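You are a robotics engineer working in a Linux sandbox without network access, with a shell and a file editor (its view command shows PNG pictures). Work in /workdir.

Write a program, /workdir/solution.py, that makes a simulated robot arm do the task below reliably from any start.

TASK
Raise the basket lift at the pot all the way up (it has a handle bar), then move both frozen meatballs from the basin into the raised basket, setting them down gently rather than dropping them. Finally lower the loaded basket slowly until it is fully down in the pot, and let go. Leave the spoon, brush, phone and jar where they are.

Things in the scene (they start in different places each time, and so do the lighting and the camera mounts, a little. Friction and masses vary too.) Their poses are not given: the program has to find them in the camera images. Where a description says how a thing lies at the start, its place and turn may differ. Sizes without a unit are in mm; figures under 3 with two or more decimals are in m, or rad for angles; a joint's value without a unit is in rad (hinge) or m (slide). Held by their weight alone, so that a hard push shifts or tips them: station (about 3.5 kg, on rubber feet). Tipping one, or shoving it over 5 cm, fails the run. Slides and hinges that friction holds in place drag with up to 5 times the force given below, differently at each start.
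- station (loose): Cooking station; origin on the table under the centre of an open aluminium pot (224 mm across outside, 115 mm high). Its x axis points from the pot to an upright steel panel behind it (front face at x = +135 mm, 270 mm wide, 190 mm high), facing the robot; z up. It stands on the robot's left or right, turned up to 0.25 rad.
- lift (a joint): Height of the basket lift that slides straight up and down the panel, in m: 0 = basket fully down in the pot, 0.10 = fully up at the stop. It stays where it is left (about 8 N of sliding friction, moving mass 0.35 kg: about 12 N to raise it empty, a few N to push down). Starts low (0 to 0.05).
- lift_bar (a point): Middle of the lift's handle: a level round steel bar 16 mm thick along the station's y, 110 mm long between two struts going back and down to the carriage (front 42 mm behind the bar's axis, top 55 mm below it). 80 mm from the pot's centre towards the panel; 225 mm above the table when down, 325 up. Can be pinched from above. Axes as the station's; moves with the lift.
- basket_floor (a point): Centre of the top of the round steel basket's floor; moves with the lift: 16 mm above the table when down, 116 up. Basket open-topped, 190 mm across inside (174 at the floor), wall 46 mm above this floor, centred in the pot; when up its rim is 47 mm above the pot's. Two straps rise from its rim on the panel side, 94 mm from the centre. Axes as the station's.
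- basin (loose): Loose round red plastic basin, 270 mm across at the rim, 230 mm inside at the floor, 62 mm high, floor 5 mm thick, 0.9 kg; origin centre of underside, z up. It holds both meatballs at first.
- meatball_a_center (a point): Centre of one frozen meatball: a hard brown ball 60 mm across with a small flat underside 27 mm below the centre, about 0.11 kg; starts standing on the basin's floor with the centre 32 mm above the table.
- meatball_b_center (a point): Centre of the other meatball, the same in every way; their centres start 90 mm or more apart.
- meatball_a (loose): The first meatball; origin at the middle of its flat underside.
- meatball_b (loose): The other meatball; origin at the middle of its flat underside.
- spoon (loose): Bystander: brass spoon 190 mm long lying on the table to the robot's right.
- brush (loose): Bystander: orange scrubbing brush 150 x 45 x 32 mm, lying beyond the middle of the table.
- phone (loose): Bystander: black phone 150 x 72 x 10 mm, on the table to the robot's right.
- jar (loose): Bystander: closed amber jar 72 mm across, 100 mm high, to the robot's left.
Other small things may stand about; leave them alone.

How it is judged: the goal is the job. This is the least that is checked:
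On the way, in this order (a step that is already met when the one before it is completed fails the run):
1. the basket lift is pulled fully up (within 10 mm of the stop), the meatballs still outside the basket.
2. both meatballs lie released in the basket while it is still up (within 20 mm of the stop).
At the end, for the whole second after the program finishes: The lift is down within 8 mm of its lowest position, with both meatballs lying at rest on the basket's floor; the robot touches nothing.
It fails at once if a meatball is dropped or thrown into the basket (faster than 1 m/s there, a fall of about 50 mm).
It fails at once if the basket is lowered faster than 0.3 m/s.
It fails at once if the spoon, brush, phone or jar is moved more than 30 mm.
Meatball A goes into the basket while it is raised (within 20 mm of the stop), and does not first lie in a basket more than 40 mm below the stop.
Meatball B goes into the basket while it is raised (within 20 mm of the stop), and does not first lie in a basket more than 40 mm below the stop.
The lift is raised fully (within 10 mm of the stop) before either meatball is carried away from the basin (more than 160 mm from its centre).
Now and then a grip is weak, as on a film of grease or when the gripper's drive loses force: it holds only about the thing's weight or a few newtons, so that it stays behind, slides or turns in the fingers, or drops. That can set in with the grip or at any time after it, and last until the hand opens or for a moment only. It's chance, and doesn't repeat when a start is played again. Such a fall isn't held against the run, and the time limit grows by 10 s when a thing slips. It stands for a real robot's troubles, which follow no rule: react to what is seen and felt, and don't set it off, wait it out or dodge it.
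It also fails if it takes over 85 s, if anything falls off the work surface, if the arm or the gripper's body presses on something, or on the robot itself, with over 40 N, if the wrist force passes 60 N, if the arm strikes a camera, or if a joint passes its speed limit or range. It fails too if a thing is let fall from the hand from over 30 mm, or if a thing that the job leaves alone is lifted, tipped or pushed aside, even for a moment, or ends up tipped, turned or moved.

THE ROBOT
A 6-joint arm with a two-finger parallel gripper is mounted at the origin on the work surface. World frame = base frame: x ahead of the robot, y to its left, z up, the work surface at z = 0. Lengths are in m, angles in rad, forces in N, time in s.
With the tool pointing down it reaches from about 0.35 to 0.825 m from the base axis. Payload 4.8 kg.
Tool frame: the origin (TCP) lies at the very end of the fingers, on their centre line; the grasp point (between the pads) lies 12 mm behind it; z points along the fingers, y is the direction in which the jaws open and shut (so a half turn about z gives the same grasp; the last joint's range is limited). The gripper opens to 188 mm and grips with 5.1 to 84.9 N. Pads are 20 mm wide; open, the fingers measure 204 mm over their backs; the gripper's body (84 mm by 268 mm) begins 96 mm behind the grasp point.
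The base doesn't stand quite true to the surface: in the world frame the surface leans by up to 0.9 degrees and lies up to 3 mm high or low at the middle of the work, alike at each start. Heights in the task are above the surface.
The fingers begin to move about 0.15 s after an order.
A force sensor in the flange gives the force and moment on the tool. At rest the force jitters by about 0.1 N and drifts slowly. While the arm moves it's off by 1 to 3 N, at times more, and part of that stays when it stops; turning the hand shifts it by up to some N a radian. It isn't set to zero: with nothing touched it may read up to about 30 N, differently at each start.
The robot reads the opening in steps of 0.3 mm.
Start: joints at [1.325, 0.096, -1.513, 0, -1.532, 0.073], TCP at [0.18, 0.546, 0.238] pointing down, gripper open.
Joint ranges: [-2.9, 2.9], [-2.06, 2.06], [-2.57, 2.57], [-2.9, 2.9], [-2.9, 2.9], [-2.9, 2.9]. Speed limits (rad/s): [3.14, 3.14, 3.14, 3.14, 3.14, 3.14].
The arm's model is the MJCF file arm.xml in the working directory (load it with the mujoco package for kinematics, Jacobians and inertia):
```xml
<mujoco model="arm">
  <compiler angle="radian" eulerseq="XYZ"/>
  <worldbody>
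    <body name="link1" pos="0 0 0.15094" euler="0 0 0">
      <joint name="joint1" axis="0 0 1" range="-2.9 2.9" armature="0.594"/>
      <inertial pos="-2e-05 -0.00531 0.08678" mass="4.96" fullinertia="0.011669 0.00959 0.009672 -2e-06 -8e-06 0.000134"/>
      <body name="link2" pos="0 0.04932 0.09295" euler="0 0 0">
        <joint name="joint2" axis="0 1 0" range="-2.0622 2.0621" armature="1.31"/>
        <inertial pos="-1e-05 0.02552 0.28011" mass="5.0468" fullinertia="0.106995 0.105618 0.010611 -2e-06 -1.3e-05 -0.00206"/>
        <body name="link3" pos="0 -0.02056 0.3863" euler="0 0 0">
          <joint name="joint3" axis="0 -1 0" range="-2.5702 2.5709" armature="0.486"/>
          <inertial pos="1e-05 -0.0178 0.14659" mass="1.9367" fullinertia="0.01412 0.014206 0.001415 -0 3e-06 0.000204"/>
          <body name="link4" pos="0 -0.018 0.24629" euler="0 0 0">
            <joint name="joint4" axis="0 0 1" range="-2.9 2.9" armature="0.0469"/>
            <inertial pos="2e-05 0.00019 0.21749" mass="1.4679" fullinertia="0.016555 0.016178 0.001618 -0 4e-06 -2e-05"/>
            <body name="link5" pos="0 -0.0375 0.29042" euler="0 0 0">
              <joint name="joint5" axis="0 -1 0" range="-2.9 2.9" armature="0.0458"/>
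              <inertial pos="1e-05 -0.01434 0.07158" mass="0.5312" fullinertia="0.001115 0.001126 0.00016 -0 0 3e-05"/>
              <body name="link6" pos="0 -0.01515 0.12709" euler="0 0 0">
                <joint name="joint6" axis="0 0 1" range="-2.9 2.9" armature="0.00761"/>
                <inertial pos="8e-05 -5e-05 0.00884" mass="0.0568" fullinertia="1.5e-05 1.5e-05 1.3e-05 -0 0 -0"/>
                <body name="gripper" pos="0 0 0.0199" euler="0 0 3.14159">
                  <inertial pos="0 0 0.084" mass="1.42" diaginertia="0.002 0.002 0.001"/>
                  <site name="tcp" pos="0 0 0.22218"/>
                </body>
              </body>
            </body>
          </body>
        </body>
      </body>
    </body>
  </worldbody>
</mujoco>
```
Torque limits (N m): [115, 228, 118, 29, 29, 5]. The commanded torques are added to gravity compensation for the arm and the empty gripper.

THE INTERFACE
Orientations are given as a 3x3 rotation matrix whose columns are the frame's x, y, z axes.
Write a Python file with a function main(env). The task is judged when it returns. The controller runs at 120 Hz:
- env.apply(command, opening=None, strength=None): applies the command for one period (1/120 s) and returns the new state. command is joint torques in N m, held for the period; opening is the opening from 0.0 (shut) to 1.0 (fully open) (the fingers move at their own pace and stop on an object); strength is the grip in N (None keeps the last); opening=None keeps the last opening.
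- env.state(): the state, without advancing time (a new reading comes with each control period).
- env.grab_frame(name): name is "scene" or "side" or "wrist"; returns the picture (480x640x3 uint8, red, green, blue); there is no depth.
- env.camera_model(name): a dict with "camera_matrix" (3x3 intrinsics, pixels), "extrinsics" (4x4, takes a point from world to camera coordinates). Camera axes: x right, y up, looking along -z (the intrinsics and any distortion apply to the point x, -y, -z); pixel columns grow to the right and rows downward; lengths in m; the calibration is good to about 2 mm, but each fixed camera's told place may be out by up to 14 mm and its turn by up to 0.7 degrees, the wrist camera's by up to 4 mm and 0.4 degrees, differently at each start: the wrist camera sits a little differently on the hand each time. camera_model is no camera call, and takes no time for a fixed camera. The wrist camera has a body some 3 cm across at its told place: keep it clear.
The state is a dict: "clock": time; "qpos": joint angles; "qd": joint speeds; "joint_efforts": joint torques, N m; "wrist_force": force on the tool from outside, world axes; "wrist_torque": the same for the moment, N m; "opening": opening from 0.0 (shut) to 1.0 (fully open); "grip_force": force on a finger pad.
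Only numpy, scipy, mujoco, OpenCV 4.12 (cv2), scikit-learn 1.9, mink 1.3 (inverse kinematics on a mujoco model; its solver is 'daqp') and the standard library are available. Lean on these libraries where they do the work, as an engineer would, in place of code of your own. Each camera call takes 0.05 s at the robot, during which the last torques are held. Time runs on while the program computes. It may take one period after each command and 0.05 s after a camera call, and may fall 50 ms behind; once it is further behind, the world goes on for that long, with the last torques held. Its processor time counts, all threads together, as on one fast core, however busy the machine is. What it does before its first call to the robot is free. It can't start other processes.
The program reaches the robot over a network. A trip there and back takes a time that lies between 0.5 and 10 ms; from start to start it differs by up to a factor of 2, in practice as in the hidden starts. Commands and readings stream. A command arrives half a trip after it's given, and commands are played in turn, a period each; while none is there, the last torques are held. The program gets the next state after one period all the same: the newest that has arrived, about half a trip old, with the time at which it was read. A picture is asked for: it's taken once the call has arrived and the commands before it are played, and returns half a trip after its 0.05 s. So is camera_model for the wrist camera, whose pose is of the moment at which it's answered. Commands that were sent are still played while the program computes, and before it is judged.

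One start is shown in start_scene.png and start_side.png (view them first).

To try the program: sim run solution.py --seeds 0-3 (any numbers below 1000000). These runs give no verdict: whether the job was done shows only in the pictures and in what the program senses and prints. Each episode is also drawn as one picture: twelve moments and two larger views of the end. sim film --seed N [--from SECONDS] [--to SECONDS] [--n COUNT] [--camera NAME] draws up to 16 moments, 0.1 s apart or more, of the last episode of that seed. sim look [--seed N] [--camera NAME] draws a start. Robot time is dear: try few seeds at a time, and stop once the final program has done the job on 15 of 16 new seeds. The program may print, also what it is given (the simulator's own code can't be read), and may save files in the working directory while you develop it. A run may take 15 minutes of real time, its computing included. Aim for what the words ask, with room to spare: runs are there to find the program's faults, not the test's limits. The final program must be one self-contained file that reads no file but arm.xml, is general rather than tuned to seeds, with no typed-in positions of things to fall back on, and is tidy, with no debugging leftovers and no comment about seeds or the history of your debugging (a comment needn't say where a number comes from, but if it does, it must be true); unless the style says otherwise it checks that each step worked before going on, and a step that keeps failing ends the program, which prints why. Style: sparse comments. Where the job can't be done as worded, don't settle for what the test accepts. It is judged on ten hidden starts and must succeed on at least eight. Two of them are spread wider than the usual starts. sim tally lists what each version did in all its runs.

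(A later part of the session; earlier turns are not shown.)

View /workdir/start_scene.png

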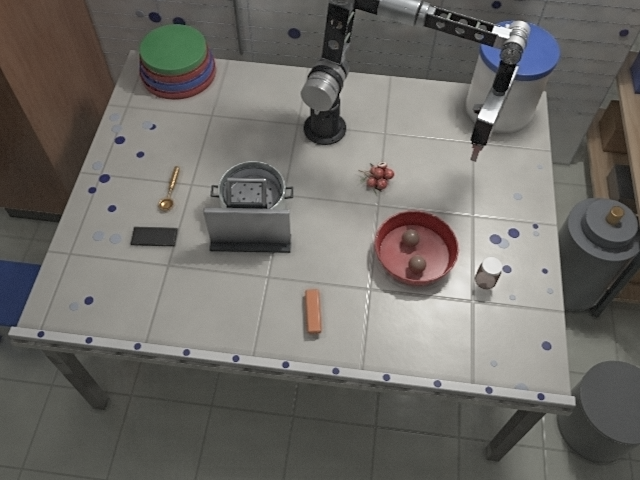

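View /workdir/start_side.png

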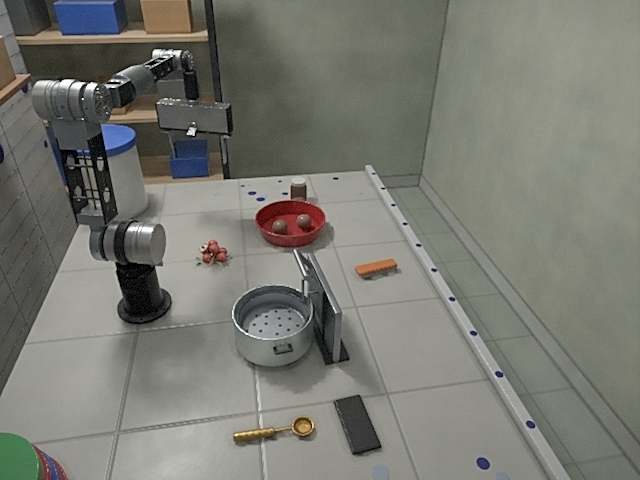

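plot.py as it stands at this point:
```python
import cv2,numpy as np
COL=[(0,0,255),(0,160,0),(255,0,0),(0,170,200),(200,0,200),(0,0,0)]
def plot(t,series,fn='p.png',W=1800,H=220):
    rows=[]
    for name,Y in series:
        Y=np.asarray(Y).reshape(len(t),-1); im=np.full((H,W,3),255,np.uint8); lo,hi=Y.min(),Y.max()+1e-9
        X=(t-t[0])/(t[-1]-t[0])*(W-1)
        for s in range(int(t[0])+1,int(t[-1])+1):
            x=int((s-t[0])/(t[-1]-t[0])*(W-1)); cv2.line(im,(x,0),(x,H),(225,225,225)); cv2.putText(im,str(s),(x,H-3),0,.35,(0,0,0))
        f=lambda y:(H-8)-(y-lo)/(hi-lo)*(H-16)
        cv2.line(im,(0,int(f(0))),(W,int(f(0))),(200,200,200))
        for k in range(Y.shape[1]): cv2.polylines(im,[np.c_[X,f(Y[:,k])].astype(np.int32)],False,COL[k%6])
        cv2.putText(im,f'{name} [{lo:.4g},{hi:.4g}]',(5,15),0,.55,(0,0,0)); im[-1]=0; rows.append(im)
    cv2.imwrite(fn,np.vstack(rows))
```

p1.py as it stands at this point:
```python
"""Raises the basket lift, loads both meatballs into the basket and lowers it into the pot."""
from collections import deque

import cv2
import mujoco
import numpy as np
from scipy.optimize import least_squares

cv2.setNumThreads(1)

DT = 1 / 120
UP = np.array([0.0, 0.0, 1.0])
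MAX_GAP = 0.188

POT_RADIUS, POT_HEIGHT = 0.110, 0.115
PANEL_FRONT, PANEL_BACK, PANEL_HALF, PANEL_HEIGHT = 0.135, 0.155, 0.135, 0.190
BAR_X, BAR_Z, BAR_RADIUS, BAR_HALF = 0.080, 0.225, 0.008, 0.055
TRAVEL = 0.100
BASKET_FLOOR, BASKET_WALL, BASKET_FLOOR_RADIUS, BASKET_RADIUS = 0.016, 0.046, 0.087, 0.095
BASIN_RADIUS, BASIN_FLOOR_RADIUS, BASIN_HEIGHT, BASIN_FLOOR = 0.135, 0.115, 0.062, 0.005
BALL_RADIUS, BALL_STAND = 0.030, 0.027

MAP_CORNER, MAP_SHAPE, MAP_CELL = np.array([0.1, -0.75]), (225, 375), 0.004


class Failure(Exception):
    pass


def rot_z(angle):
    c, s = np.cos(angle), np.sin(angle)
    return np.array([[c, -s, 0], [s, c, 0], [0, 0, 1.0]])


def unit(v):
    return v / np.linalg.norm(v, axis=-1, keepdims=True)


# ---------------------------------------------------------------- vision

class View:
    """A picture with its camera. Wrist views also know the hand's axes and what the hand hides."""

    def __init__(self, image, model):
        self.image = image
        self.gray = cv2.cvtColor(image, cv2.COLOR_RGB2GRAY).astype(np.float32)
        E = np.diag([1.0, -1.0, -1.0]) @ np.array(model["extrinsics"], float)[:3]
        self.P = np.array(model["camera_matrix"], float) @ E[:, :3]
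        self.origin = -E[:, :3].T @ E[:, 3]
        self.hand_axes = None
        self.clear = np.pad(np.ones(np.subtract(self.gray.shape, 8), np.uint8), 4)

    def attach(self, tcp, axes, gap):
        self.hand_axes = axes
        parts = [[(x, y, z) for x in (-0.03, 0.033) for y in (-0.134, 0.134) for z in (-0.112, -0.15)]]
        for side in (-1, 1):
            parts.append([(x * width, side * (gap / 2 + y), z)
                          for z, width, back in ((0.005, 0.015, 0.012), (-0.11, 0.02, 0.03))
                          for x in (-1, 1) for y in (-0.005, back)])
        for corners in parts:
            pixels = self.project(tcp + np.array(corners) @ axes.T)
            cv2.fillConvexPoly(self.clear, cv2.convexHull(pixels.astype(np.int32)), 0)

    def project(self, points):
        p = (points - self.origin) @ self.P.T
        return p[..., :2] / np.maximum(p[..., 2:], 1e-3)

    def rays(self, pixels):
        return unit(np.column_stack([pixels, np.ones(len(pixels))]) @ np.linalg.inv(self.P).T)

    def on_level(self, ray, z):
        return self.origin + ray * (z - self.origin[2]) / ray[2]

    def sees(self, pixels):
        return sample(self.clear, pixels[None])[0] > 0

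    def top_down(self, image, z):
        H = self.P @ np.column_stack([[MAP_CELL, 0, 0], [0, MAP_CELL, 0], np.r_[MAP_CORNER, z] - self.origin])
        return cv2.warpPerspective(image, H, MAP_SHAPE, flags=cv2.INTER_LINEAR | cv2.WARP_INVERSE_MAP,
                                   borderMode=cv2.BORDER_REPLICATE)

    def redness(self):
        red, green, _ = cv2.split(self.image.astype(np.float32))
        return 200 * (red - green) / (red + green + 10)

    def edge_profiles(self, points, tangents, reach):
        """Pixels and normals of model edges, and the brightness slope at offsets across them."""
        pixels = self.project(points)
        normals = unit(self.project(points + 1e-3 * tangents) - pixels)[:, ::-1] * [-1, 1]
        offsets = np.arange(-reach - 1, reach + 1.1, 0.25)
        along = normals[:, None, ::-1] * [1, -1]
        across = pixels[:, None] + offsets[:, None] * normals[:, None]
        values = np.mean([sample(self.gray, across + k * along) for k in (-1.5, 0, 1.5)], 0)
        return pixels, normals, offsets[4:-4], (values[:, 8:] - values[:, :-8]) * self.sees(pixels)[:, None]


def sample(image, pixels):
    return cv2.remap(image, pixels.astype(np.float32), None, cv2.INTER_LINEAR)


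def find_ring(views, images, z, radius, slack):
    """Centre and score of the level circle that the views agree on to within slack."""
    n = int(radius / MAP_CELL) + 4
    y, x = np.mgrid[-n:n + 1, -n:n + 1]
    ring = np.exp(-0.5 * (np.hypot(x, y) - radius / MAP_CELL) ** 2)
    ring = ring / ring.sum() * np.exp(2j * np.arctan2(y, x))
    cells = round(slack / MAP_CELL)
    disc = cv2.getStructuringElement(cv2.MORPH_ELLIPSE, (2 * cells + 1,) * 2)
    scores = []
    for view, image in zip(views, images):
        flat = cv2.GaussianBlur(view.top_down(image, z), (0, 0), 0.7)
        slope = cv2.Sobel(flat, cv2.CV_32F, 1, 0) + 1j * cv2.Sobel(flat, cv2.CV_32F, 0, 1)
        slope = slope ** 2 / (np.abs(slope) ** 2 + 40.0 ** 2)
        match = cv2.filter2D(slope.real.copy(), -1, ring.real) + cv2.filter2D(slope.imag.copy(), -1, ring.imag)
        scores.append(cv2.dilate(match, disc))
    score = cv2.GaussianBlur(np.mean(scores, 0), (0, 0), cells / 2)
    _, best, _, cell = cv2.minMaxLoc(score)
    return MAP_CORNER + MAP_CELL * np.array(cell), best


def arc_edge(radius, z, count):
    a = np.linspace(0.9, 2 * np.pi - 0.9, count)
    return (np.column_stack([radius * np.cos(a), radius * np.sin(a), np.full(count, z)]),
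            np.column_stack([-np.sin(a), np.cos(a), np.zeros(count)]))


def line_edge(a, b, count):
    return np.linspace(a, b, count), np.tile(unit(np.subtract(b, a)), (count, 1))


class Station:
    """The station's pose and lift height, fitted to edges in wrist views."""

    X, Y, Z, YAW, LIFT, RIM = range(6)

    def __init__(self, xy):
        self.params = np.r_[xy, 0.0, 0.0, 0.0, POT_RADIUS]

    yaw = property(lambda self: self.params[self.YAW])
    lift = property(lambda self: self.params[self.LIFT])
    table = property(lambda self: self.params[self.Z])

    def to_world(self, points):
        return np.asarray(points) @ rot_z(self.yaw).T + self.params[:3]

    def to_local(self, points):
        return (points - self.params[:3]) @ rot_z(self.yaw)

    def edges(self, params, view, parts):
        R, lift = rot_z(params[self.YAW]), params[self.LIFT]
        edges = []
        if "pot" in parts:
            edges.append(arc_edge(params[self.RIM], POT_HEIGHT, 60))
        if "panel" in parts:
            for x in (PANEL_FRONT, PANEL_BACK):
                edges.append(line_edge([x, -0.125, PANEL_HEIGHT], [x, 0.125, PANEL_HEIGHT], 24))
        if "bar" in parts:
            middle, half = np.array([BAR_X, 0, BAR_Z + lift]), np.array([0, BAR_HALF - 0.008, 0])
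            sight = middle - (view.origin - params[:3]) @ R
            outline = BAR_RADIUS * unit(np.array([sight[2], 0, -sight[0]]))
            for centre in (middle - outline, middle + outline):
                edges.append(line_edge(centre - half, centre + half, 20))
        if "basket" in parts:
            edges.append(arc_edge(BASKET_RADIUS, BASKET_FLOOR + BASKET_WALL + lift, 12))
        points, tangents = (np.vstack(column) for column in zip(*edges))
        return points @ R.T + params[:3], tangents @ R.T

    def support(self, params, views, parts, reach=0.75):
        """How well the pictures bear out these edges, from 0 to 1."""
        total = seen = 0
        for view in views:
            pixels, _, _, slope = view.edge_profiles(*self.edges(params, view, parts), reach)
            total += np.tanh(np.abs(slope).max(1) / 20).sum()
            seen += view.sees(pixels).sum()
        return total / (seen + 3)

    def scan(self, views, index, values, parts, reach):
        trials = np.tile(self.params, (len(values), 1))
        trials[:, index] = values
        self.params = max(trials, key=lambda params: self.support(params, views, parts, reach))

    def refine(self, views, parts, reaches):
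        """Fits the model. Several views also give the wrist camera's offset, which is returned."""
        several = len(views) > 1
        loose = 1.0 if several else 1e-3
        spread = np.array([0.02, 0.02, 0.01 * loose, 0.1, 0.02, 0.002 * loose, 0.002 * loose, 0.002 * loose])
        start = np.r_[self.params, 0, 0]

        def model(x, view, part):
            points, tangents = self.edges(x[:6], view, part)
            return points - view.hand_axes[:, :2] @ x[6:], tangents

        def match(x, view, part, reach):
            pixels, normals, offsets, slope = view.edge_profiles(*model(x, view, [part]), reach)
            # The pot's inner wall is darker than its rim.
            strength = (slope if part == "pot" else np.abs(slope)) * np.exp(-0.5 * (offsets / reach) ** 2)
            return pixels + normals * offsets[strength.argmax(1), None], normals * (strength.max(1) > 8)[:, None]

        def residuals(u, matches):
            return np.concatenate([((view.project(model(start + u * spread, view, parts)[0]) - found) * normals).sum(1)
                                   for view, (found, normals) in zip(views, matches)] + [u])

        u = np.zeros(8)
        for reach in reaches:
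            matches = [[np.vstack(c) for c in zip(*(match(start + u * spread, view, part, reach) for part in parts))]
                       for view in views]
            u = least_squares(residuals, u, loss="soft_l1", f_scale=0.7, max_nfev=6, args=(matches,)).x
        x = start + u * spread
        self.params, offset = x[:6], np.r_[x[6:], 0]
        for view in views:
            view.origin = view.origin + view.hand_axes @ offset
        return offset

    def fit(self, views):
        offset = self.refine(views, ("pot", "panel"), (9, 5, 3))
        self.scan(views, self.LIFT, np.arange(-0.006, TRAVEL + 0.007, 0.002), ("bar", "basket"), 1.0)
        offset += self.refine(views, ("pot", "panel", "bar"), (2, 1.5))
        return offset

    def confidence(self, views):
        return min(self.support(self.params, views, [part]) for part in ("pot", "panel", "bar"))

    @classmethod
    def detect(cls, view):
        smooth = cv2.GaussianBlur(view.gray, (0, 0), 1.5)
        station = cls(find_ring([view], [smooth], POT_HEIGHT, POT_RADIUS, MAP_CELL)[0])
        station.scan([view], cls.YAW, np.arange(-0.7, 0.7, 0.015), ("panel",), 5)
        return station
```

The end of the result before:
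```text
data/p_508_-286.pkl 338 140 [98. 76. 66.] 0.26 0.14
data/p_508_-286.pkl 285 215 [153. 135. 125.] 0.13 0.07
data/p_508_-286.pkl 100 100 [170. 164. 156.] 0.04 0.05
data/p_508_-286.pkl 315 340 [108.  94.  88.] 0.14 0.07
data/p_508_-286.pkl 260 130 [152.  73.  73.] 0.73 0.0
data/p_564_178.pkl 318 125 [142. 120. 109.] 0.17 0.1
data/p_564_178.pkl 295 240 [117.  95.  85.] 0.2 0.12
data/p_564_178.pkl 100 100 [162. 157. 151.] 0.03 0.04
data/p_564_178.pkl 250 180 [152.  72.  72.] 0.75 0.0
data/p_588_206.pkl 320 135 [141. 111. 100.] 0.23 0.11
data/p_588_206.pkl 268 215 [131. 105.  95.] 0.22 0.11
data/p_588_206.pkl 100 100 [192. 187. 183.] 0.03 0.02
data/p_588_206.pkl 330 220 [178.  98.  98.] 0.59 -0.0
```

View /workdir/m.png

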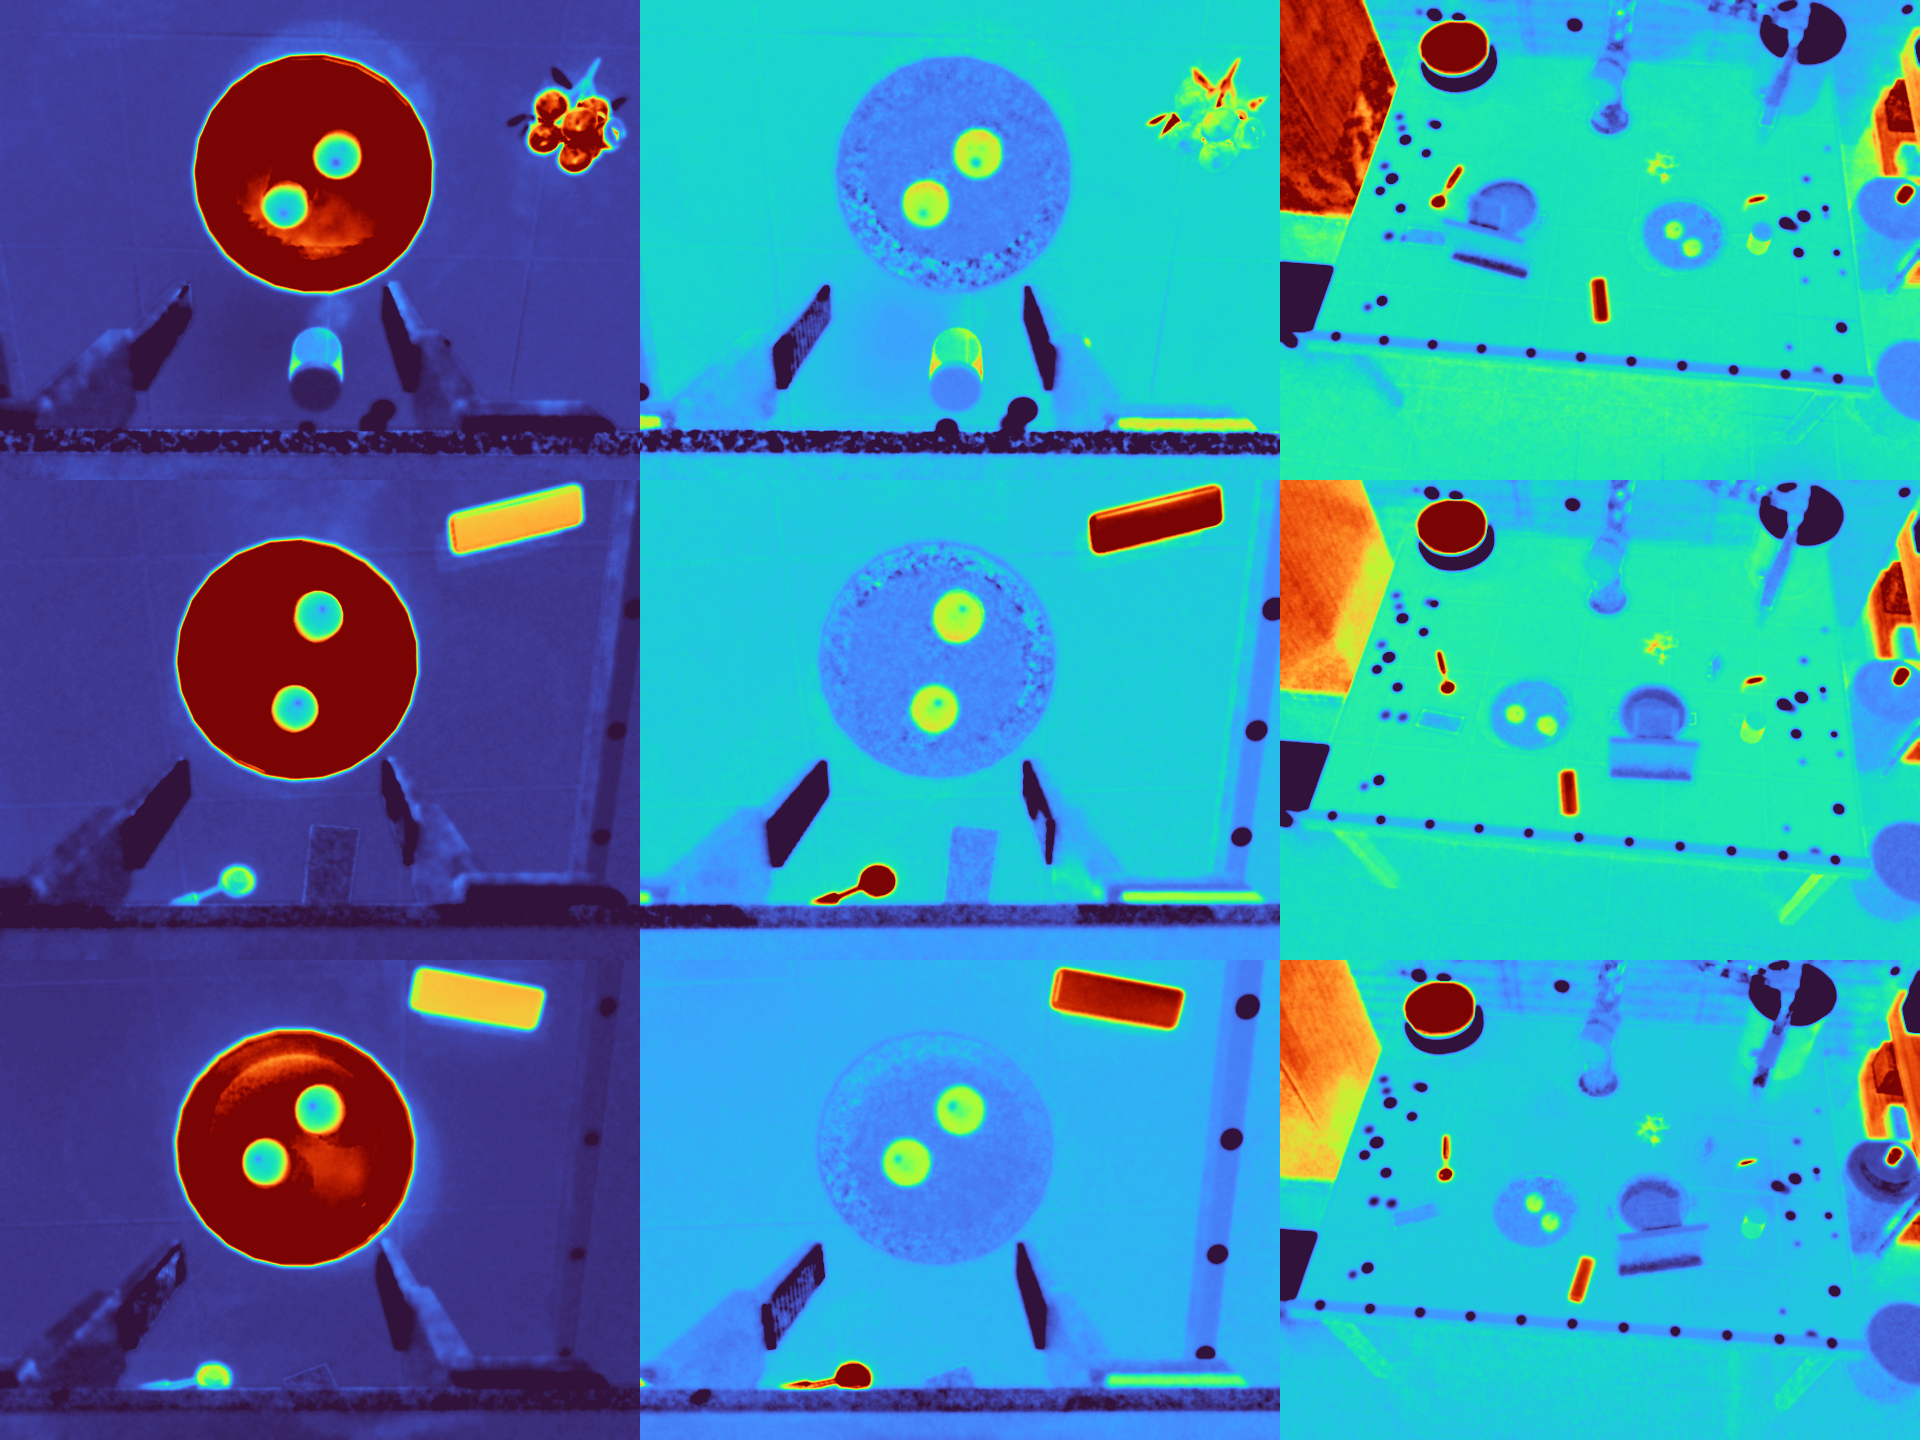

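```bash
cd /workdir; python - <<'E'
s=open('p1.py').read()
s=s.replace("0.135, 0.155, 0.135","0.135, 0.153, 0.135").replace("POT_RADIUS, POT_HEIGHT = 0.110, 0.115","POT_RADIUS, POT_INNER_RADIUS, POT_HEIGHT = 0.112, 0.1085, 0.115").replace("0.0, 0.0, POT_RADIUS]","0.0, 0.0, POT_INNER_RADIUS]").replace("POT_HEIGHT, POT_RADIUS, MAP","POT_HEIGHT, POT_INNER_RADIUS, MAP").replace("+ lift, 12)","+ lift, 40)").replace("(-0.112, -0.15)","(-0.12, -0.15)")
s=s.replace('''    def redness(self):
        red, green, _ = cv2.split(self.image.astype(np.float32))
        return 200 * (red - green) / (red + green + 10)
''','''    def chroma(self):
        """Log ratios red/green and green/blue, relative to the table's."""
        r, g, b = cv2.split(np.log(cv2.GaussianBlur(self.image.astype(np.float32), (0, 0), 0.9) + 4))
        red, yellow = r - g, g - b
        table = ((np.abs(red) < 0.15) & (self.gray > 70) & (self.clear > 0))[::6, ::6]
        return [c - np.median(c[::6, ::6][table]) for c in (red, yellow)]
''')
s+='''

def find_balls(view, z, min_outline=0.55):
    """Centres of the brown balls in view, taken to lie at about height z."""
    red, yellow = view.chroma()
    brown = (red > 0.06) & (red < 0.42) & (yellow > 0.1 * red) & (yellow < 0.2) & (view.clear > 0)
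    mask = cv2.morphologyEx(brown.astype(np.uint8), cv2.MORPH_OPEN, np.ones((3, 3), np.uint8))
    balls = []
    for contour in cv2.findContours(mask, cv2.RETR_CCOMP, cv2.CHAIN_APPROX_NONE)[0]:
        if cv2.contourArea(contour, oriented=True) > -60:
            continue
        rays = view.rays(contour[:, 0])
        depth = cv2.distanceTransform(cv2.drawContours(np.zeros_like(mask), [contour], 0, 1, -1), cv2.DIST_L2, 5)
        for _ in range(2):
            _, radius, _, pixel = cv2.minMaxLoc(depth)
            cv2.circle(depth, pixel, int(1.3 * radius), 0, -1)
            axis, beside = view.rays(np.array([pixel, np.add(pixel, (radius, 0))]))
            size = BALL_RADIUS / np.linalg.norm(view.on_level(axis, z) - view.origin)
            if not 0.6 < np.linalg.norm(axis - beside) / size < 1.25:
                break
            # A sphere's outline is a cone of rays: ray . axis is constant.
            spread = size
            for tolerance in (0.3, 0.2, 0.12, 0.08):
                outline = rays[np.abs(np.linalg.norm(rays - axis, axis=1) / spread - 1) < tolerance]
                if len(outline) < 12:
                    break
                axis = unit(np.linalg.lstsq(outline, np.ones(len(outline)), rcond=None)[0])
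                spread = np.linalg.norm(outline - axis, axis=1).mean()
            sectors = np.unique(np.floor(np.arctan2(*(outline - axis).T[:2]) * 12 / np.pi))
            if len(sectors) / 24 > min_outline and 0.8 < spread / size < 1.15:
                balls.append(view.on_level(axis, z))
                DBG('ball', balls[-1], spread / size, len(sectors) / 24)
    return balls


# ---------------------------------------------------------------- clearance

def hand_axes(pose):
    """A pose is the grasp point, the hand's turn, and its lean away from the camera's side."""
    c, s = np.cos(pose[4]), np.sin(pose[4])
    return rot_z(pose[3]) @ np.array([[c, 0, s], [0, -1, 0], [s, 0, -c]])


def at_height(pose, z):
    return np.r_[pose[:2], z, pose[3:]]


def wall_points(bottom, top, levels):
    """Points on a round wall between two (radius, height) circles."""
    a = np.linspace(0, 2 * np.pi, 72, endpoint=False)
    return np.vstack([np.column_stack([r * np.cos(a), r * np.sin(a), np.full(len(a), z)])
                      for r, z in np.linspace(bottom, top, levels)])


def spheres(points, radius):
    points = np.reshape(points, (-1, 3))
    return np.column_stack([points, np.full(len(points), radius)])


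def lift_obstacles(station):
    floor, bar = BASKET_FLOOR + station.lift, BAR_Z + station.lift
    basket = wall_points((BASKET_FLOOR_RADIUS, floor), (BASKET_RADIUS, floor + BASKET_WALL), 4)
    handle = [(x, y, z) for x, z in ((BAR_X, bar), (0.105, bar - 0.03), (0.13, bar - 0.06))
              for y in np.linspace(-0.06, 0.06, 11)]
    return np.vstack([spheres(station.to_world(basket), 0), spheres(station.to_world(handle), BAR_RADIUS)])


def station_obstacles(station):
    pot = wall_points((POT_RADIUS, 0.02), (POT_RADIUS, POT_HEIGHT), 4)
    ears = [(x, y, 0.095) for x in (-0.02, 0, 0.02) for y in (-0.14, -0.125, 0.125, 0.14)]
    panel = [((PANEL_FRONT + PANEL_BACK) / 2, y, z) for y in np.linspace(-PANEL_HALF, PANEL_HALF, 15)
             for z in np.linspace(0.01, PANEL_HEIGHT - 0.005, 9)]
    return np.vstack([lift_obstacles(station), spheres(station.to_world(pot), 0),
                      spheres(station.to_world(ears + panel), 0.01)])


def clutter_obstacles(view, ball):
    """Whatever near a ball on the table does not look like table."""
    offsets = np.mgrid[-0.1:0.1:0.006, -0.1:0.1:0.006].reshape(2, -1).T
    offsets = offsets[np.linalg.norm(offsets, axis=1) > BALL_RADIUS + 0.01]
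    points = ball + np.column_stack([offsets, np.full(len(offsets), -0.01)])
    red, yellow = view.chroma()
    odd = (np.hypot(red, yellow) > 0.1) | (view.gray < 0.35 * np.median(view.gray))
    return spheres(points[sample(odd * view.clear, view.project(points)[None])[0] > 0], 0)


def clearance(pose, gap, obstacles):
    """Least distance from the hand to spherical obstacles; body and camera count with a margin."""
    inner = gap / 2
    boxes = np.array([[(-0.010, inner, -0.020), (0.010, inner + 0.009, GRASP_DEPTH)],
                      [(-0.013, inner, -0.094), (0.013, inner + 0.014, -0.020)],
                      [(-0.038, 0, -0.230), (0.038, 0.144, -0.086)],
                      [(-0.066, 0, -0.140), (0, 0.025, -0.086)],
                      [(0.058, 0, -0.212), (0.108, 0.043, -0.162)]])
    local = (obstacles[:, :3] - pose[:3]) @ hand_axes(pose)
    local[:, 1] = np.abs(local[:, 1])
    outside = local - np.clip(local, boxes[:, :1], boxes[:, 1:])
    return (np.sqrt(np.einsum("bpk,bpk->bp", outside, outside).min(0)) - obstacles[:, 3]).min()


# ---------------------------------------------------------------- arm

class Arm:
    TORQUE_LIMIT = np.array([115, 228, 118, 29, 29, 5.0])
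    DRY_FRICTION = np.array([3.8, 9.5, 4.8, 0.72, 0.65, 0.11])
    VISCOUS_FRICTION = np.array([1.5, 1.2, 1.3, 0.5, 0.5, 0.46])
    EXTRA_STIFFNESS = np.array([0, 0, 0, 20, 20, 6.0])
    LATENCY = 0.008
    JOINT_SPEED = 1.9

    def __init__(self, env):
        self.model = mujoco.MjModel.from_xml_path("arm.xml")
        self.model.opt.gravity[:] = 0
        self.data = mujoco.MjData(self.model)
        self.env = env
        self.state = env.state()
        self.q, self.qd = np.array(self.state["qpos"]), np.zeros(6)
        point, axes = self.kinematics(self.q)
        self.pose = np.r_[point, np.arctan2(axes[1, 0], axes[0, 0]), 0]
        self.q = self.solve(self.pose, self.q)
        self.integral = np.zeros(6)
        self.gap_order, self.strength = MAX_GAP, BALL_GRIP
        self.forces = deque([axes.T @ self.state["wrist_force"]], maxlen=20)
        self.force_bias = self.forces[0]
        self.camera_offset = np.zeros(3)

    gap = property(lambda self: self.state["opening"] * MAX_GAP)
    point = property(lambda self: self.kinematics(self.state["qpos"])[0])

    @property
    def force(self):
        return hand_axes(self.pose) @ (np.mean(list(self.forces)[-6:], 0) - self.force_bias)

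    def zero_force(self):
        self.hold(0.2)
        self.force_bias = np.mean(self.forces, 0)

    def kinematics(self, q):
        self.data.qpos[:] = q
        mujoco.mj_kinematics(self.model, self.data)
        axes = self.data.site_xmat[0].reshape(3, 3).copy()
        return self.data.site_xpos[0] - GRASP_DEPTH * axes[:, 2], axes

    def solve(self, pose, q=None):
        """Joint angles for a pose, or None if it is out of reach."""
        if q is None:
            bearing = np.arctan2(pose[1], pose[0])
            q = np.array([bearing, 0.2, -1.6, 0, -1.35, bearing - pose[3]])
        goal, J = hand_axes(pose), np.zeros((6, 6))
        for _ in range(25):
            point, axes = self.kinematics(q)
            error = np.r_[pose[:3] - point, np.cross(axes.T, goal.T).sum(0) / 2]
            if np.abs(error).max() < 1e-7:
                return q if np.all(np.abs(q) < self.model.jnt_range[:, 1] - 0.04) else None
            mujoco.mj_comPos(self.model, self.data)
            mujoco.mj_jac(self.model, self.data, J[:3], J[3:], point, self.model.site_bodyid[0])
            dq = J.T @ np.linalg.solve(J @ J.T + 1e-7 * np.eye(6), error)
            q = q + dq * min(1, 0.4 / np.abs(dq).max())
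        return None

    def joints(self, pose, q=None):
        q = self.solve(pose, q)
        if q is None:
            raise Failure(f"the hand cannot reach {np.round(pose[:3], 3)}")
        return q

    def step(self, pose):
        """Tracks the pose for one period."""
        q = self.joints(pose, self.q)
        qd = (q - self.q) / DT
        qdd = np.clip((qd - self.qd) / DT, -15, 15)
        self.pose, self.q, self.qd = pose, q, qd
        self.data.qpos[:], self.data.qvel[:] = self.state["qpos"], qd
        mujoco.mj_forward(self.model, self.data)
        error = q - qd * (DT + self.LATENCY) - self.state["qpos"]
        spring, drive = np.zeros(6), np.zeros(6)
        mujoco.mj_mulM(self.model, self.data, spring, 400 * error)
        mujoco.mj_mulM(self.model, self.data, drive, qdd + 32 * (qd - self.state["qd"]))
        spring += self.EXTRA_STIFFNESS * error
        self.integral = np.clip(self.integral + 3 * DT * spring, -0.2 * self.TORQUE_LIMIT, 0.2 * self.TORQUE_LIMIT)
        friction = self.DRY_FRICTION * np.tanh((qd + 5 * error) / 0.015) + self.VISCOUS_FRICTION * qd
        torque = spring + drive + self.integral + friction + self.data.qfrc_bias
        self.state = self.env.apply(np.clip(torque, -self.TORQUE_LIMIT, self.TORQUE_LIMIT),
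                                    opening=self.gap_order / MAX_GAP, strength=self.strength)
        self.forces.append(hand_axes(pose).T @ self.state["wrist_force"])

    def hold(self, seconds):
        for _ in range(round(seconds / DT)):
            self.step(self.pose)

    def move(self, *poses, speed=0.6, accel=2.0, abort=lambda: False):
        """Moves through the poses with rounded corners. Returns False if abort() made it brake."""
        path = np.array([self.pose, *poses])
        legs = np.diff(path, axis=0)
        length = np.linalg.norm(legs[:, :3], axis=1)
        turn = np.abs(np.diff([self.joints(pose) for pose in path], axis=0)).max(1)
        # A minimum-jerk leg peaks at 1.875 d/T in speed and 5.8 d/T^2 in acceleration.
        times = np.max([1.875 * length / speed, 1.875 * turn / self.JOINT_SPEED,
                        np.sqrt(5.8 * length / accel), np.sqrt(5.8 * turn / 8)], 0) + 0.02
        starts = np.r_[0, np.cumsum(times[:-1] - 0.45 * np.minimum(times[:-1], times[1:]))]
        t, rate = 0.0, 1.0
        while t < starts[-1] + times[-1] and rate > 0:
            if rate < 1 or abort():
                rate = max(0, rate - DT / (0.03 + 0.3 * speed))
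            t += rate * DT
            u = np.clip((t - starts) / times, 0, 1)
            self.step(path[0] + (u ** 3 * (10 - 15 * u + 6 * u * u)) @ legs)
        return rate == 1

    def slide(self, z, speed, abort, comply=False):
        """Moves straight up or down, optionally giving way sideways. Returns False if aborted."""
        velocity = 0.0
        while abs(remaining := z - self.pose[2]) > 1e-5:
            if abort():
                self.pose = at_height(self.pose, self.point[2])
                self.q = self.joints(self.pose, self.q)
                return False
            velocity = min(speed, velocity + 0.4 * DT, np.sqrt(0.8 * abs(remaining)), abs(remaining) / DT)
            push = self.force[:2] * comply
            drift = np.clip(0.0008 * (push - np.clip(push, -3, 3)), -0.01, 0.01)
            self.step(self.pose + DT * np.r_[drift, np.sign(remaining) * velocity, 0, 0])
        return True

    def grip(self, strength):
        """Closes the fingers, centring the hand on what they meet."""
        self.gap_order, self.strength = 0.0, strength
        jaw = hand_axes(self.pose)[:, 1]
        gaps = deque(maxlen=18)
        for tick in range(round(1.5 / DT)):
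            push = self.force @ jaw
            drift = np.clip(0.0008 * (push - np.clip(push, -3, 3)), -0.02, 0.02)
            self.step(self.pose + DT * np.r_[drift * jaw, 0, 0])
            gaps.append(self.gap)
            if tick * DT > 0.4 and np.ptp(gaps) < 0.0005:
                break

    def release(self, gap):
        self.gap_order = gap
        for _ in range(round(2 / DT)):
            self.step(self.pose)
            if self.gap > gap - 0.002:
                return self.hold(0.1)
        raise Failure("the fingers do not open")

    def look(self, camera="wrist"):
        for tick in range(round(0.8 / DT)):
            self.step(self.pose)
            if tick * DT > 0.1 and np.abs(self.state["qd"]).max() < 0.01:
                break
        view = View(self.env.grab_frame(camera), self.env.camera_model(camera))
        self.step(self.pose)
        if camera == "wrist":
            point, axes = self.kinematics(self.state["qpos"])
            view.origin = view.origin + axes @ self.camera_offset
            view.attach(point + GRASP_DEPTH * axes[:, 2], axes, self.gap)
        return view


# ---------------------------------------------------------------- task

class Job:
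    def __init__(self, env):
        self.arm = Arm(env)
        self.station = self.basin = None
        self.loaded = []

    def run(self):
        self.survey()
        self.set_lift(TRAVEL)
        for _ in range(1 + ATTEMPTS + 1):
            self.load_ball()
            if len(self.loaded) == 2:
                break
        else:
            raise Failure("the meatballs keep failing to reach the basket")
        self.set_lift(0.0)
        if len(self.loaded) != 2:
            raise Failure("the lowered basket does not show both meatballs")

    def station_pose(self, point, turn=0.0, lean=0.0):
        return np.r_[self.station.to_world(point), self.station.yaw + turn, lean]

    def bar_pose(self, x, z):
        """A pose with the jaws across the bar."""
        return self.station_pose([x, 0, z], np.copysign(np.pi / 2, self.station.params[Station.Y]))

    def survey(self):
        arm = self.arm
        fixed = [arm.look("scene"), arm.look("side")]
        self.basin, basin_score = find_ring(fixed, [100 * v.chroma()[0] for v in fixed], BASIN_HEIGHT, BASIN_RADIUS, 0.024)
        pot, pot_score = find_ring(fixed, [v.gray for v in fixed], POT_HEIGHT, POT_INNER_RADIUS, 0.024, self.basin)
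        DBG('coarse', pot, pot_score, self.basin, basin_score)
        if min(pot_score, basin_score) < 0.25:
            raise Failure("the fixed cameras do not show both the pot and the basin")
        arm.move(at_height(arm.pose, SAFE_HEIGHT), np.r_[pot, SAFE_HEIGHT, 0, 0])
        for attempt in range(ATTEMPTS):
            views = [arm.look()]
            self.station = Station.detect(views[0])
            for x in (-0.05, 0.03):
                arm.move(self.bar_pose(x, SAFE_HEIGHT - 0.03))
                views.append(arm.look())
            offset = self.station.fit(views)
            DBG('fit', self.station.params, offset, self.station.confidence(views))
            if self.station.confidence(views) > MIN_CONFIDENCE:
                arm.camera_offset = offset
                return
            arm.move(self.station_pose([0.02 * attempt, 0, SAFE_HEIGHT + 0.03]))
        raise Failure("the station does not match what the wrist camera sees")

    def inspect_station(self, *via):
        """Measures the lift and finds the meatballs in the basket."""
        arm, station = self.arm, self.station
        for attempt in range(ATTEMPTS):
            arm.gap_order = MAX_GAP
            arm.move(*via, self.bar_pose(-0.04 + 0.015 * attempt, SAFE_HEIGHT))
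            view, before, via = arm.look(), station.params, ()
            station.fit([view])
            DBG('inspect', station.params, station.confidence([view]))
            if station.confidence([view]) > MIN_CONFIDENCE:
                balls = find_balls(view, station.table + BASKET_FLOOR + station.lift + BALL_STAND)
                self.loaded = [b for b in balls if np.linalg.norm(station.to_local(b)[:2]) < BASKET_FLOOR_RADIUS]
                return
            station.params = before
        raise Failure("the lift cannot be made out in the wrist camera")

    def set_lift(self, goal):
        arm, station = self.arm, self.station
        for _ in range(ATTEMPTS):
            if self.grasp_bar():
                self.drive_lift(goal)
            arm.release(BAR_GAP)
            arm.move(at_height(arm.pose, SAFE_HEIGHT), speed=0.4)
            self.inspect_station()
            if abs(station.lift - goal) < LIFT_TOLERANCE:
                return
        raise Failure(f"the lift stays at {station.lift:.3f} m instead of {goal:.3f} m")

    def grasp_bar(self):
        arm = self.arm
        grasp = self.bar_pose(BAR_X, BAR_Z + self.station.lift - 0.005)
        arm.gap_order = BAR_GAP
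        arm.move(at_height(grasp, arm.pose[2]), at_height(grasp, grasp[2] + 0.04))
        arm.zero_force()
        if not arm.move(grasp, speed=0.12, abort=lambda: np.linalg.norm(arm.force) > BUMP_FORCE):
            return False
        arm.zero_force()
        arm.grip(BAR_GRIP)
        DBG('bar', arm.gap, arm.force)
        return abs(arm.gap - 2 * BAR_RADIUS) < 0.005

    def drive_lift(self, goal):
        """Slides the held bar until the stop is felt; gives up as soon as the grip slips."""
        arm, station = self.arm, self.station
        sign = 1 if goal > 0 else -1
        end, held_gap = arm.pose[2] + goal - station.lift, arm.gap
        drags = []

        def blocked():
            drag = -sign * arm.force[2]
            drags.append(drag)
            risen = len(drags) > 60 and drag > np.percentile(drags[-90:-20], 70) + STOP_FORCE
            return risen or np.linalg.norm(arm.force) > MAX_FORCE or arm.gap < held_gap - 0.003

        near = end - sign * 0.008
        distance = sign * (near - arm.pose[2])
        for z in np.linspace(arm.pose[2], near, 1 + max(0, int(np.ceil(distance / 0.05))))[1:]:
            if not arm.slide(z, 0.06, blocked, comply=True):
                DBG('blocked early', arm.point[2] - end, arm.force, arm.gap)
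                return
            if sign < 0: arm.look()
        r = arm.slide(end + sign * 0.006, 0.015, blocked, comply=True)
        DBG('stop', r, arm.point[2] - end, arm.force, np.median(drags), arm.gap)

    def locate_ball(self):
        """A meatball outside the basket, and the obstacles around it."""
        arm, table = self.arm, self.station.table
        arm.gap_order = MAX_GAP
        above = np.r_[self.basin, SAFE_HEIGHT, np.arctan2(self.basin[1], self.basin[0]), 0]
        arm.move(at_height(arm.pose, SAFE_HEIGHT), above)
        view = arm.look()
        centre, score = find_ring([view], [100 * view.chroma()[0]], table + BASIN_HEIGHT, BASIN_RADIUS, MAP_CELL)
        if score > 0.3:
            self.basin = centre
        DBG('basin', centre, score)
        wall = wall_points((BASIN_FLOOR_RADIUS, BASIN_FLOOR), (BASIN_RADIUS, BASIN_HEIGHT), 4)
        obstacles = np.vstack([station_obstacles(self.station), spheres(wall + np.r_[self.basin, table], 0.003)])
        balls = [b for b in find_balls(view, table + BASIN_FLOOR + BALL_STAND)
                 if np.linalg.norm(b[:2] - self.basin) < BASIN_FLOOR_RADIUS]
        if balls:
            balls.sort(key=lambda b: np.linalg.norm(self.station.to_local(b)))
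            return balls[0], np.vstack([obstacles, spheres(balls[1:], BALL_RADIUS)])
        ball, view = self.search_table()
        return ball, np.vstack([obstacles, clutter_obstacles(view, ball)])

    def search_table(self):
        """Finds a dropped meatball: where a fixed camera hints at one, else around the station."""
        arm, z = self.arm, self.station.table + BALL_RADIUS
        spots = [b for camera in ("scene", "side") for b in find_balls(arm.look(camera), z)]
        spots += [self.station.to_world([x, y, 0]) for x, y in ((0, 0.2), (-0.15, 0), (0, -0.2), (0.2, 0))]
        for spot in [arm.pose] + spots:
            bearing, distance = np.arctan2(spot[1], spot[0]), np.hypot(*spot[:2])
            if abs(bearing) > 1.4 or distance > 0.9:
                continue
            self.swing_to(np.r_[spot[:2] * np.clip(distance, 0.32, 0.7) / distance, SAFE_HEIGHT, bearing, 0])
            view = arm.look()
            for ball in find_balls(view, z, min_outline=0.75):
                if np.linalg.norm(self.station.to_local(ball)[:2]) > POT_RADIUS:
                    return ball, view
        raise Failure("a meatball is neither in the basin, in the basket nor in sight on the table")

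    def swing_to(self, pose):
        """Travels around the base, where a straight line might pass too near it."""
        middle = (self.arm.pose + pose) / 2
        middle[:2] = unit(middle[:2]) * max(np.hypot(*middle[:2]), 0.4)
        self.arm.move(middle, pose)

    def plan_grasp(self, ball, obstacles):
        """The reachable pose and finger gap with most room, turned as little as possible."""
        options = []
        for turn in np.arange(-3.0, 3.01, 0.15):
            pose = np.r_[ball, self.station.yaw + turn, LEAN]
            for gap, cost in ((PICK_GAP, 0), (RELEASE_GAP, 0.008)):
                room = clearance(pose, gap, obstacles)
                if room > 0:
                    options.append((min(room, 0.02) - 0.004 * abs(turn) - cost, pose, gap))
        for _, pose, gap in sorted(options, key=lambda option: -option[0]):
            if all(self.arm.solve(p) is not None for p in (pose, at_height(pose, CARRY_HEIGHT))):
                DBG('grasp', pose, gap, clearance(pose, gap, obstacles))
                return pose, gap
        raise Failure(f"there is no room or reach to grasp the meatball at {np.round(ball, 3)}")

    def plan_placement(self):
        """The pose in the basket with most room; the first meatball leaves space for the second."""
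        obstacles = np.vstack([lift_obstacles(self.station), spheres(self.loaded, BALL_RADIUS)])
        z = BASKET_FLOOR + self.station.lift + BALL_STAND
        radii, bearings = [0.042], [-2.3, 2.3]
        if self.loaded:
            x, y, _ = self.station.to_local(self.loaded[0])
            radii, bearings = [0.03, 0.04, 0.05, 0.058], np.arctan2(-y, -x) + np.linspace(-1.5, 1.5, 13)

        def room(pose):
            around_ball = np.linalg.norm(obstacles[:, :3] - pose[:3], axis=1) - obstacles[:, 3] - BALL_RADIUS
            return min(around_ball.min(), clearance(pose, RELEASE_GAP, obstacles),
                       clearance(at_height(pose, pose[2] + 0.06), RELEASE_GAP, obstacles))

        best = max((self.station_pose([r * np.cos(a), r * np.sin(a), z], turn, LEAN)
                    for r in radii for a in bearings for turn in (0, -0.3, 0.3)), key=room)
        DBG('placement', self.station.to_local(best[:3]), best[3] - self.station.yaw, room(best))
        return best

    def load_ball(self):
        """One try at moving one meatball; the basket is inspected afterwards."""
        arm = self.arm
        if self.station.lift < TRAVEL - 2 * LIFT_TOLERANCE:
            self.set_lift(TRAVEL)
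        placement = self.plan_placement()
        for _ in range(ATTEMPTS):
            if self.pick(*self.locate_ball()):
                break
            print("No firm hold on the meatball; trying again.")
        else:
            raise Failure("the meatball cannot be picked up")
        if not self.place(placement):
            print("The meatball slipped on the way; looking for it.")
        self.inspect_station(at_height(arm.pose, SAFE_HEIGHT))

    def ball_lost(self):
        return self.arm.gap < 2 * BALL_RADIUS - 0.012

    def pick(self, ball, obstacles):
        arm = self.arm
        grasp, gap = self.plan_grasp(ball, obstacles)
        hover = ball[2] + 0.09
        arm.gap_order = 0.12
        arm.move(at_height(grasp, CARRY_HEIGHT), at_height(grasp, hover))
        # A ball that was dropped may still be rolling.
        for tolerance in (0.004, *[0.002] * 8):
            seen = [b for b in find_balls(arm.look(), ball[2]) if np.linalg.norm(b - ball) < 1.5 * BALL_RADIUS]
            if not seen:
                return False
            shift, ball = np.linalg.norm(seen[0] - ball), seen[0]
            if shift < tolerance:
                break
        if np.linalg.norm(ball - grasp[:3]) > 0.005:
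            grasp, gap = self.plan_grasp(ball, obstacles)
        grasp[:3] = ball
        arm.gap_order = gap
        arm.move(at_height(grasp, hover))
        arm.zero_force()
        if arm.move(grasp, speed=0.15, abort=lambda: np.linalg.norm(arm.force) > BUMP_FORCE):
            arm.grip(BALL_GRIP)
            DBG('gripped', arm.gap, arm.force, arm.point - ball)
            if abs(arm.gap - 2 * BALL_RADIUS) < 0.006 and arm.move(at_height(grasp, ball[2] + 0.025), speed=0.15, abort=self.ball_lost) and not self.ball_lost():
                return True
            arm.release(gap)
        return False

    def place(self, pose):
        arm = self.arm
        start = self.station.to_local(arm.pose[:3])
        gate = np.r_[self.station.to_world([-0.04, np.clip(start[1], -0.17, 0.17), CARRY_HEIGHT]), pose[3:]]
        carried = arm.move(at_height(arm.pose, CARRY_HEIGHT), gate, at_height(pose, CARRY_HEIGHT - 0.015),
                           at_height(pose, pose[2] + 0.022), abort=self.ball_lost)
        if carried:
            arm.zero_force()
            touched = lambda: arm.force[2] > TOUCH_FORCE or self.ball_lost()
            r = arm.slide(pose[2] - 0.012, 0.025, touched)
            DBG('touch', r, arm.point - pose[:3], arm.force, arm.gap)
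        arm.release(RELEASE_GAP)
        arm.move(at_height(arm.pose, CARRY_HEIGHT), speed=0.3)
        return carried


def main(env):
    job = Job(env)
    try:
        job.run()
        print("Done: both meatballs are in the lowered basket.")
    except Failure as failure:
        print(f"Stopped: {failure}.")
    job.arm.hold(0.3)
'''
s=s.replace("MAX_GAP = 0.188\n","MAX_GAP = 0.188\nGRASP_DEPTH = 0.014\n").replace("UP = np.array([0.0, 0.0, 1.0])\n","")
s=s.replace("MAP_CORNER, MAP_SHAPE,","""SAFE_HEIGHT, CARRY_HEIGHT = 0.39, 0.24
LEAN = 0.26  # keeps the wrist camera clear of the raised bar
BAR_GAP, PICK_GAP, RELEASE_GAP = 0.040, 0.084, 0.071
BAR_GRIP, BALL_GRIP = 70.0, 25.0
TOUCH_FORCE, STOP_FORCE, BUMP_FORCE, MAX_FORCE = 4.0, 7.0, 12.0, 50.0
LIFT_TOLERANCE = 0.005
MIN_CONFIDENCE = 0.4
ATTEMPTS = 4

MAP_CORNER, MAP_SHAPE,""",1)
s=s.replace("radius, slack):","radius, slack, away_from=None):").replace("    _, best, _, cell =","""    if away_from is not None:
        cell = np.round((away_from - MAP_CORNER) / MAP_CELL).astype(int)
        cv2.circle(score, cell.tolist(), int(2 * radius / MAP_CELL), 0, -1)
    _, best, _, cell =""")
open('dev.py','w').write(s)
E
cat > wrap.txt <<'E'

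import pickle
np.set_printoptions(precision=4,suppress=True,linewidth=200)
_A=[]; _L=[]; _V=[]
def DBG(*a):
    print('%.1f'%(_A[0].state['clock'] if _A else 0),*[np.round(x,4) if isinstance(x,(float,np.floating)) else x for x in a])
_step,_look,_main=Arm.step,Arm.look,main
def step(self,pose):
    if not _A: _A.append(self)
    _step(self,pose); s=self.state
    _L.append(np.r_[s['clock'],self.pose,self.point,self.q-s['qpos'],s['qd'],self.force,self.gap,s['grip_force']])
def look(self,camera='wrist'):
    v=_look(self,camera); _V.append(dict(t=self.state['clock'],cam=camera,image=v.image,P=v.P,origin=v.origin,hand_axes=v.hand_axes,clear=v.clear,pose=self.pose)); return v
Arm.step,Arm.look=step,look
def main(env):
    import time
    try: _main(env)
    finally:
        fn='data/r_%d.pkl'%(int(_V[0]['image'].sum())%100000); print(fn)
        pickle.dump((np.array(_L),_V),open(fn,'wb'))
E
cat > pl.py <<'E'
import sys,pickle
from plot import *
L,V=pickle.load(open(sys.argv[1],'rb'))
if len(sys.argv)>2: L=L[(L[:,0]>float(sys.argv[2]))&(L[:,0]<float(sys.argv[3]))]
plot(L[:,0],[('z',L[:,[3,8]]),('xerr',L[:,1:4]-L[:,6:9]),('qd',L[:,15:21]),('F',L[:,21:24]),('gap',L[:,24]),('grip',L[:,25])])
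E
cat dev.py wrap.txt > run.py; sim run run.py --seeds 1
```

```text
seed 1: ran (56.07 s, 0.32 s of it while the program computed)
  peaks (forces smoothed over 0.04 s; joint_speed as a share of its limit): {'wrist_N': 34.02, 'joint_speed': 0.63}
  printed:
    0.4 coarse [0.588 0.206] 0.5605 [ 0.604 -0.154] 0.7398
    5.4 fit [ 0.5783  0.2148 -0.0025  0.2172  0.0239  0.1083] [0.0034 0.0041 0.    ] 0.7012
    7.8 bar 0.0147 [ 0.7616 -0.1562  1.6124]
    10.1 stop True 0.0044 [  3.8583   3.4227 -18.1881] 14.2565 0.0147
    11.8 inspect [ 0.5772  0.207  -0.0025  0.1938  0.091   0.1083] 0.3913
    12.4 inspect [ 0.5784  0.2048 -0.0025  0.2045  0.0992  0.1083] 0.4201
    12.4 placement [-0.028   0.0313  0.1422] -0.3 0.0053
    14.3 basin [ 0.596 -0.154] 0.8927
    14.3 ball [ 0.5544 -0.1627  0.0295] 0.8533 1.0
    14.3 ball [ 0.6227 -0.1016  0.0295] 0.8526 1.0
    14.3 grasp [ 0.6227 -0.1016  0.0295  0.8045  0.26  ] 0.084 0.0209
    16.0 ball [ 0.6251 -0.104   0.0295] 0.904 1.0
    17.9 gripped 0.0586 [-0.191   0.0987 -0.3435] [-0.     -0.0007  0.0011]
    21.8 touch False [ 0.0007 -0.      0.0009] [-0.2597  0.6095  4.0039] 0.0586
    25.4 inspect [ 0.5788  0.206  -0.0025  0.2058  0.0829  0.1083] 0.4926
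    25.4 ball [0.5463 0.2282 0.1234] 0.9657 1.0
    27.7 bar 0.0139 [4.049  1.2076 0.0537]
    28.2 stop False -0.016 [  2.1707   1.3937 -32.2086] 13.1665 0.0139
    30.0 inspect [ 0.5746  0.2058 -0.0025  0.2129  0.097   0.1083] 0.453
    30.0 ball [0.5407 0.2296 0.1375] 0.9359 1.0
    30.0 placement [-0.0001 -0.04    0.14  ] -0.3 0.0014
    31.9 basin [ 0.596 -0.154] 0.8951
    31.9 ball [ 0.5537 -0.1625  0.0295] 0.8363 1.0
    31.9 grasp [ 0.5537 -0.1625  0.0295  0.2129  0.26  ] 0.084 0.0334
    33.1 ball [ 0.5575 -0.1644  0.0295] 0.9148 1.0
    33.3 ball [ 0.5575 -0.1644  0.0295] 0.9151 1.0
    35.2 gripped 0.0583 [ 0.1054 -0.0689 -0.47  ] [-0.     -0.0005  0.001 ]
    38.5 touch False [ 0.0007 -0.      0.0022] [-0.996   0.3704  4.1945] 0.0583
    42.0 inspect [ 0.573   0.2044 -0.0025  0.1919  0.0889  0.1083] 0.3678
    42.4 inspect [ 0.5723  0.2051 -0.0025  0.1908  0.1015  0.1083] 0.4759
    42.4 ball [0.5852 0.1682 0.142 ] 0.9337 1.0
    42.4 ball [0.5411 0.2299 0.142 ] 0.9365 1.0
    44.7 bar 0.0147 [ 3.7376  0.5894 -0.5198]
    47.4 stop False 0.0022 [ 2.6007 -0.5008 11.8392] 4.3123 0.0147
    49.5 inspect [ 0.5726  0.214  -0.0025  0.2114  0.0054  0.1083] 0.6315
    49.5 ball [0.5842 0.1673 0.0459] 0.9237 1.0
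    49.5 ball [0.5407 0.2285 0.0459] 0.9364 1.0
    51.9 bar 0.0147 [ 0.6934  0.467  -0.5019]
    52.4 stop False 0.0057 [-2.2499  2.3726 31.6672] 15.9492 0.0147
    54.5 inspect [ 0.5725  0.214  -0.0025  0.2109  0.0045  0.1083] 0.6224
    54.5 ball [0.5842 0.1671 0.045 ] 0.921 1.0
    54.5 ball [0.5405 0.2287 0.045 ] 0.9345 1.0
    Done: both meatballs are in the lowered basket.
    data/r_77702.pkl
seed 1 drawn, picture: /workdir/pics/film_8_1.png
1 run
```

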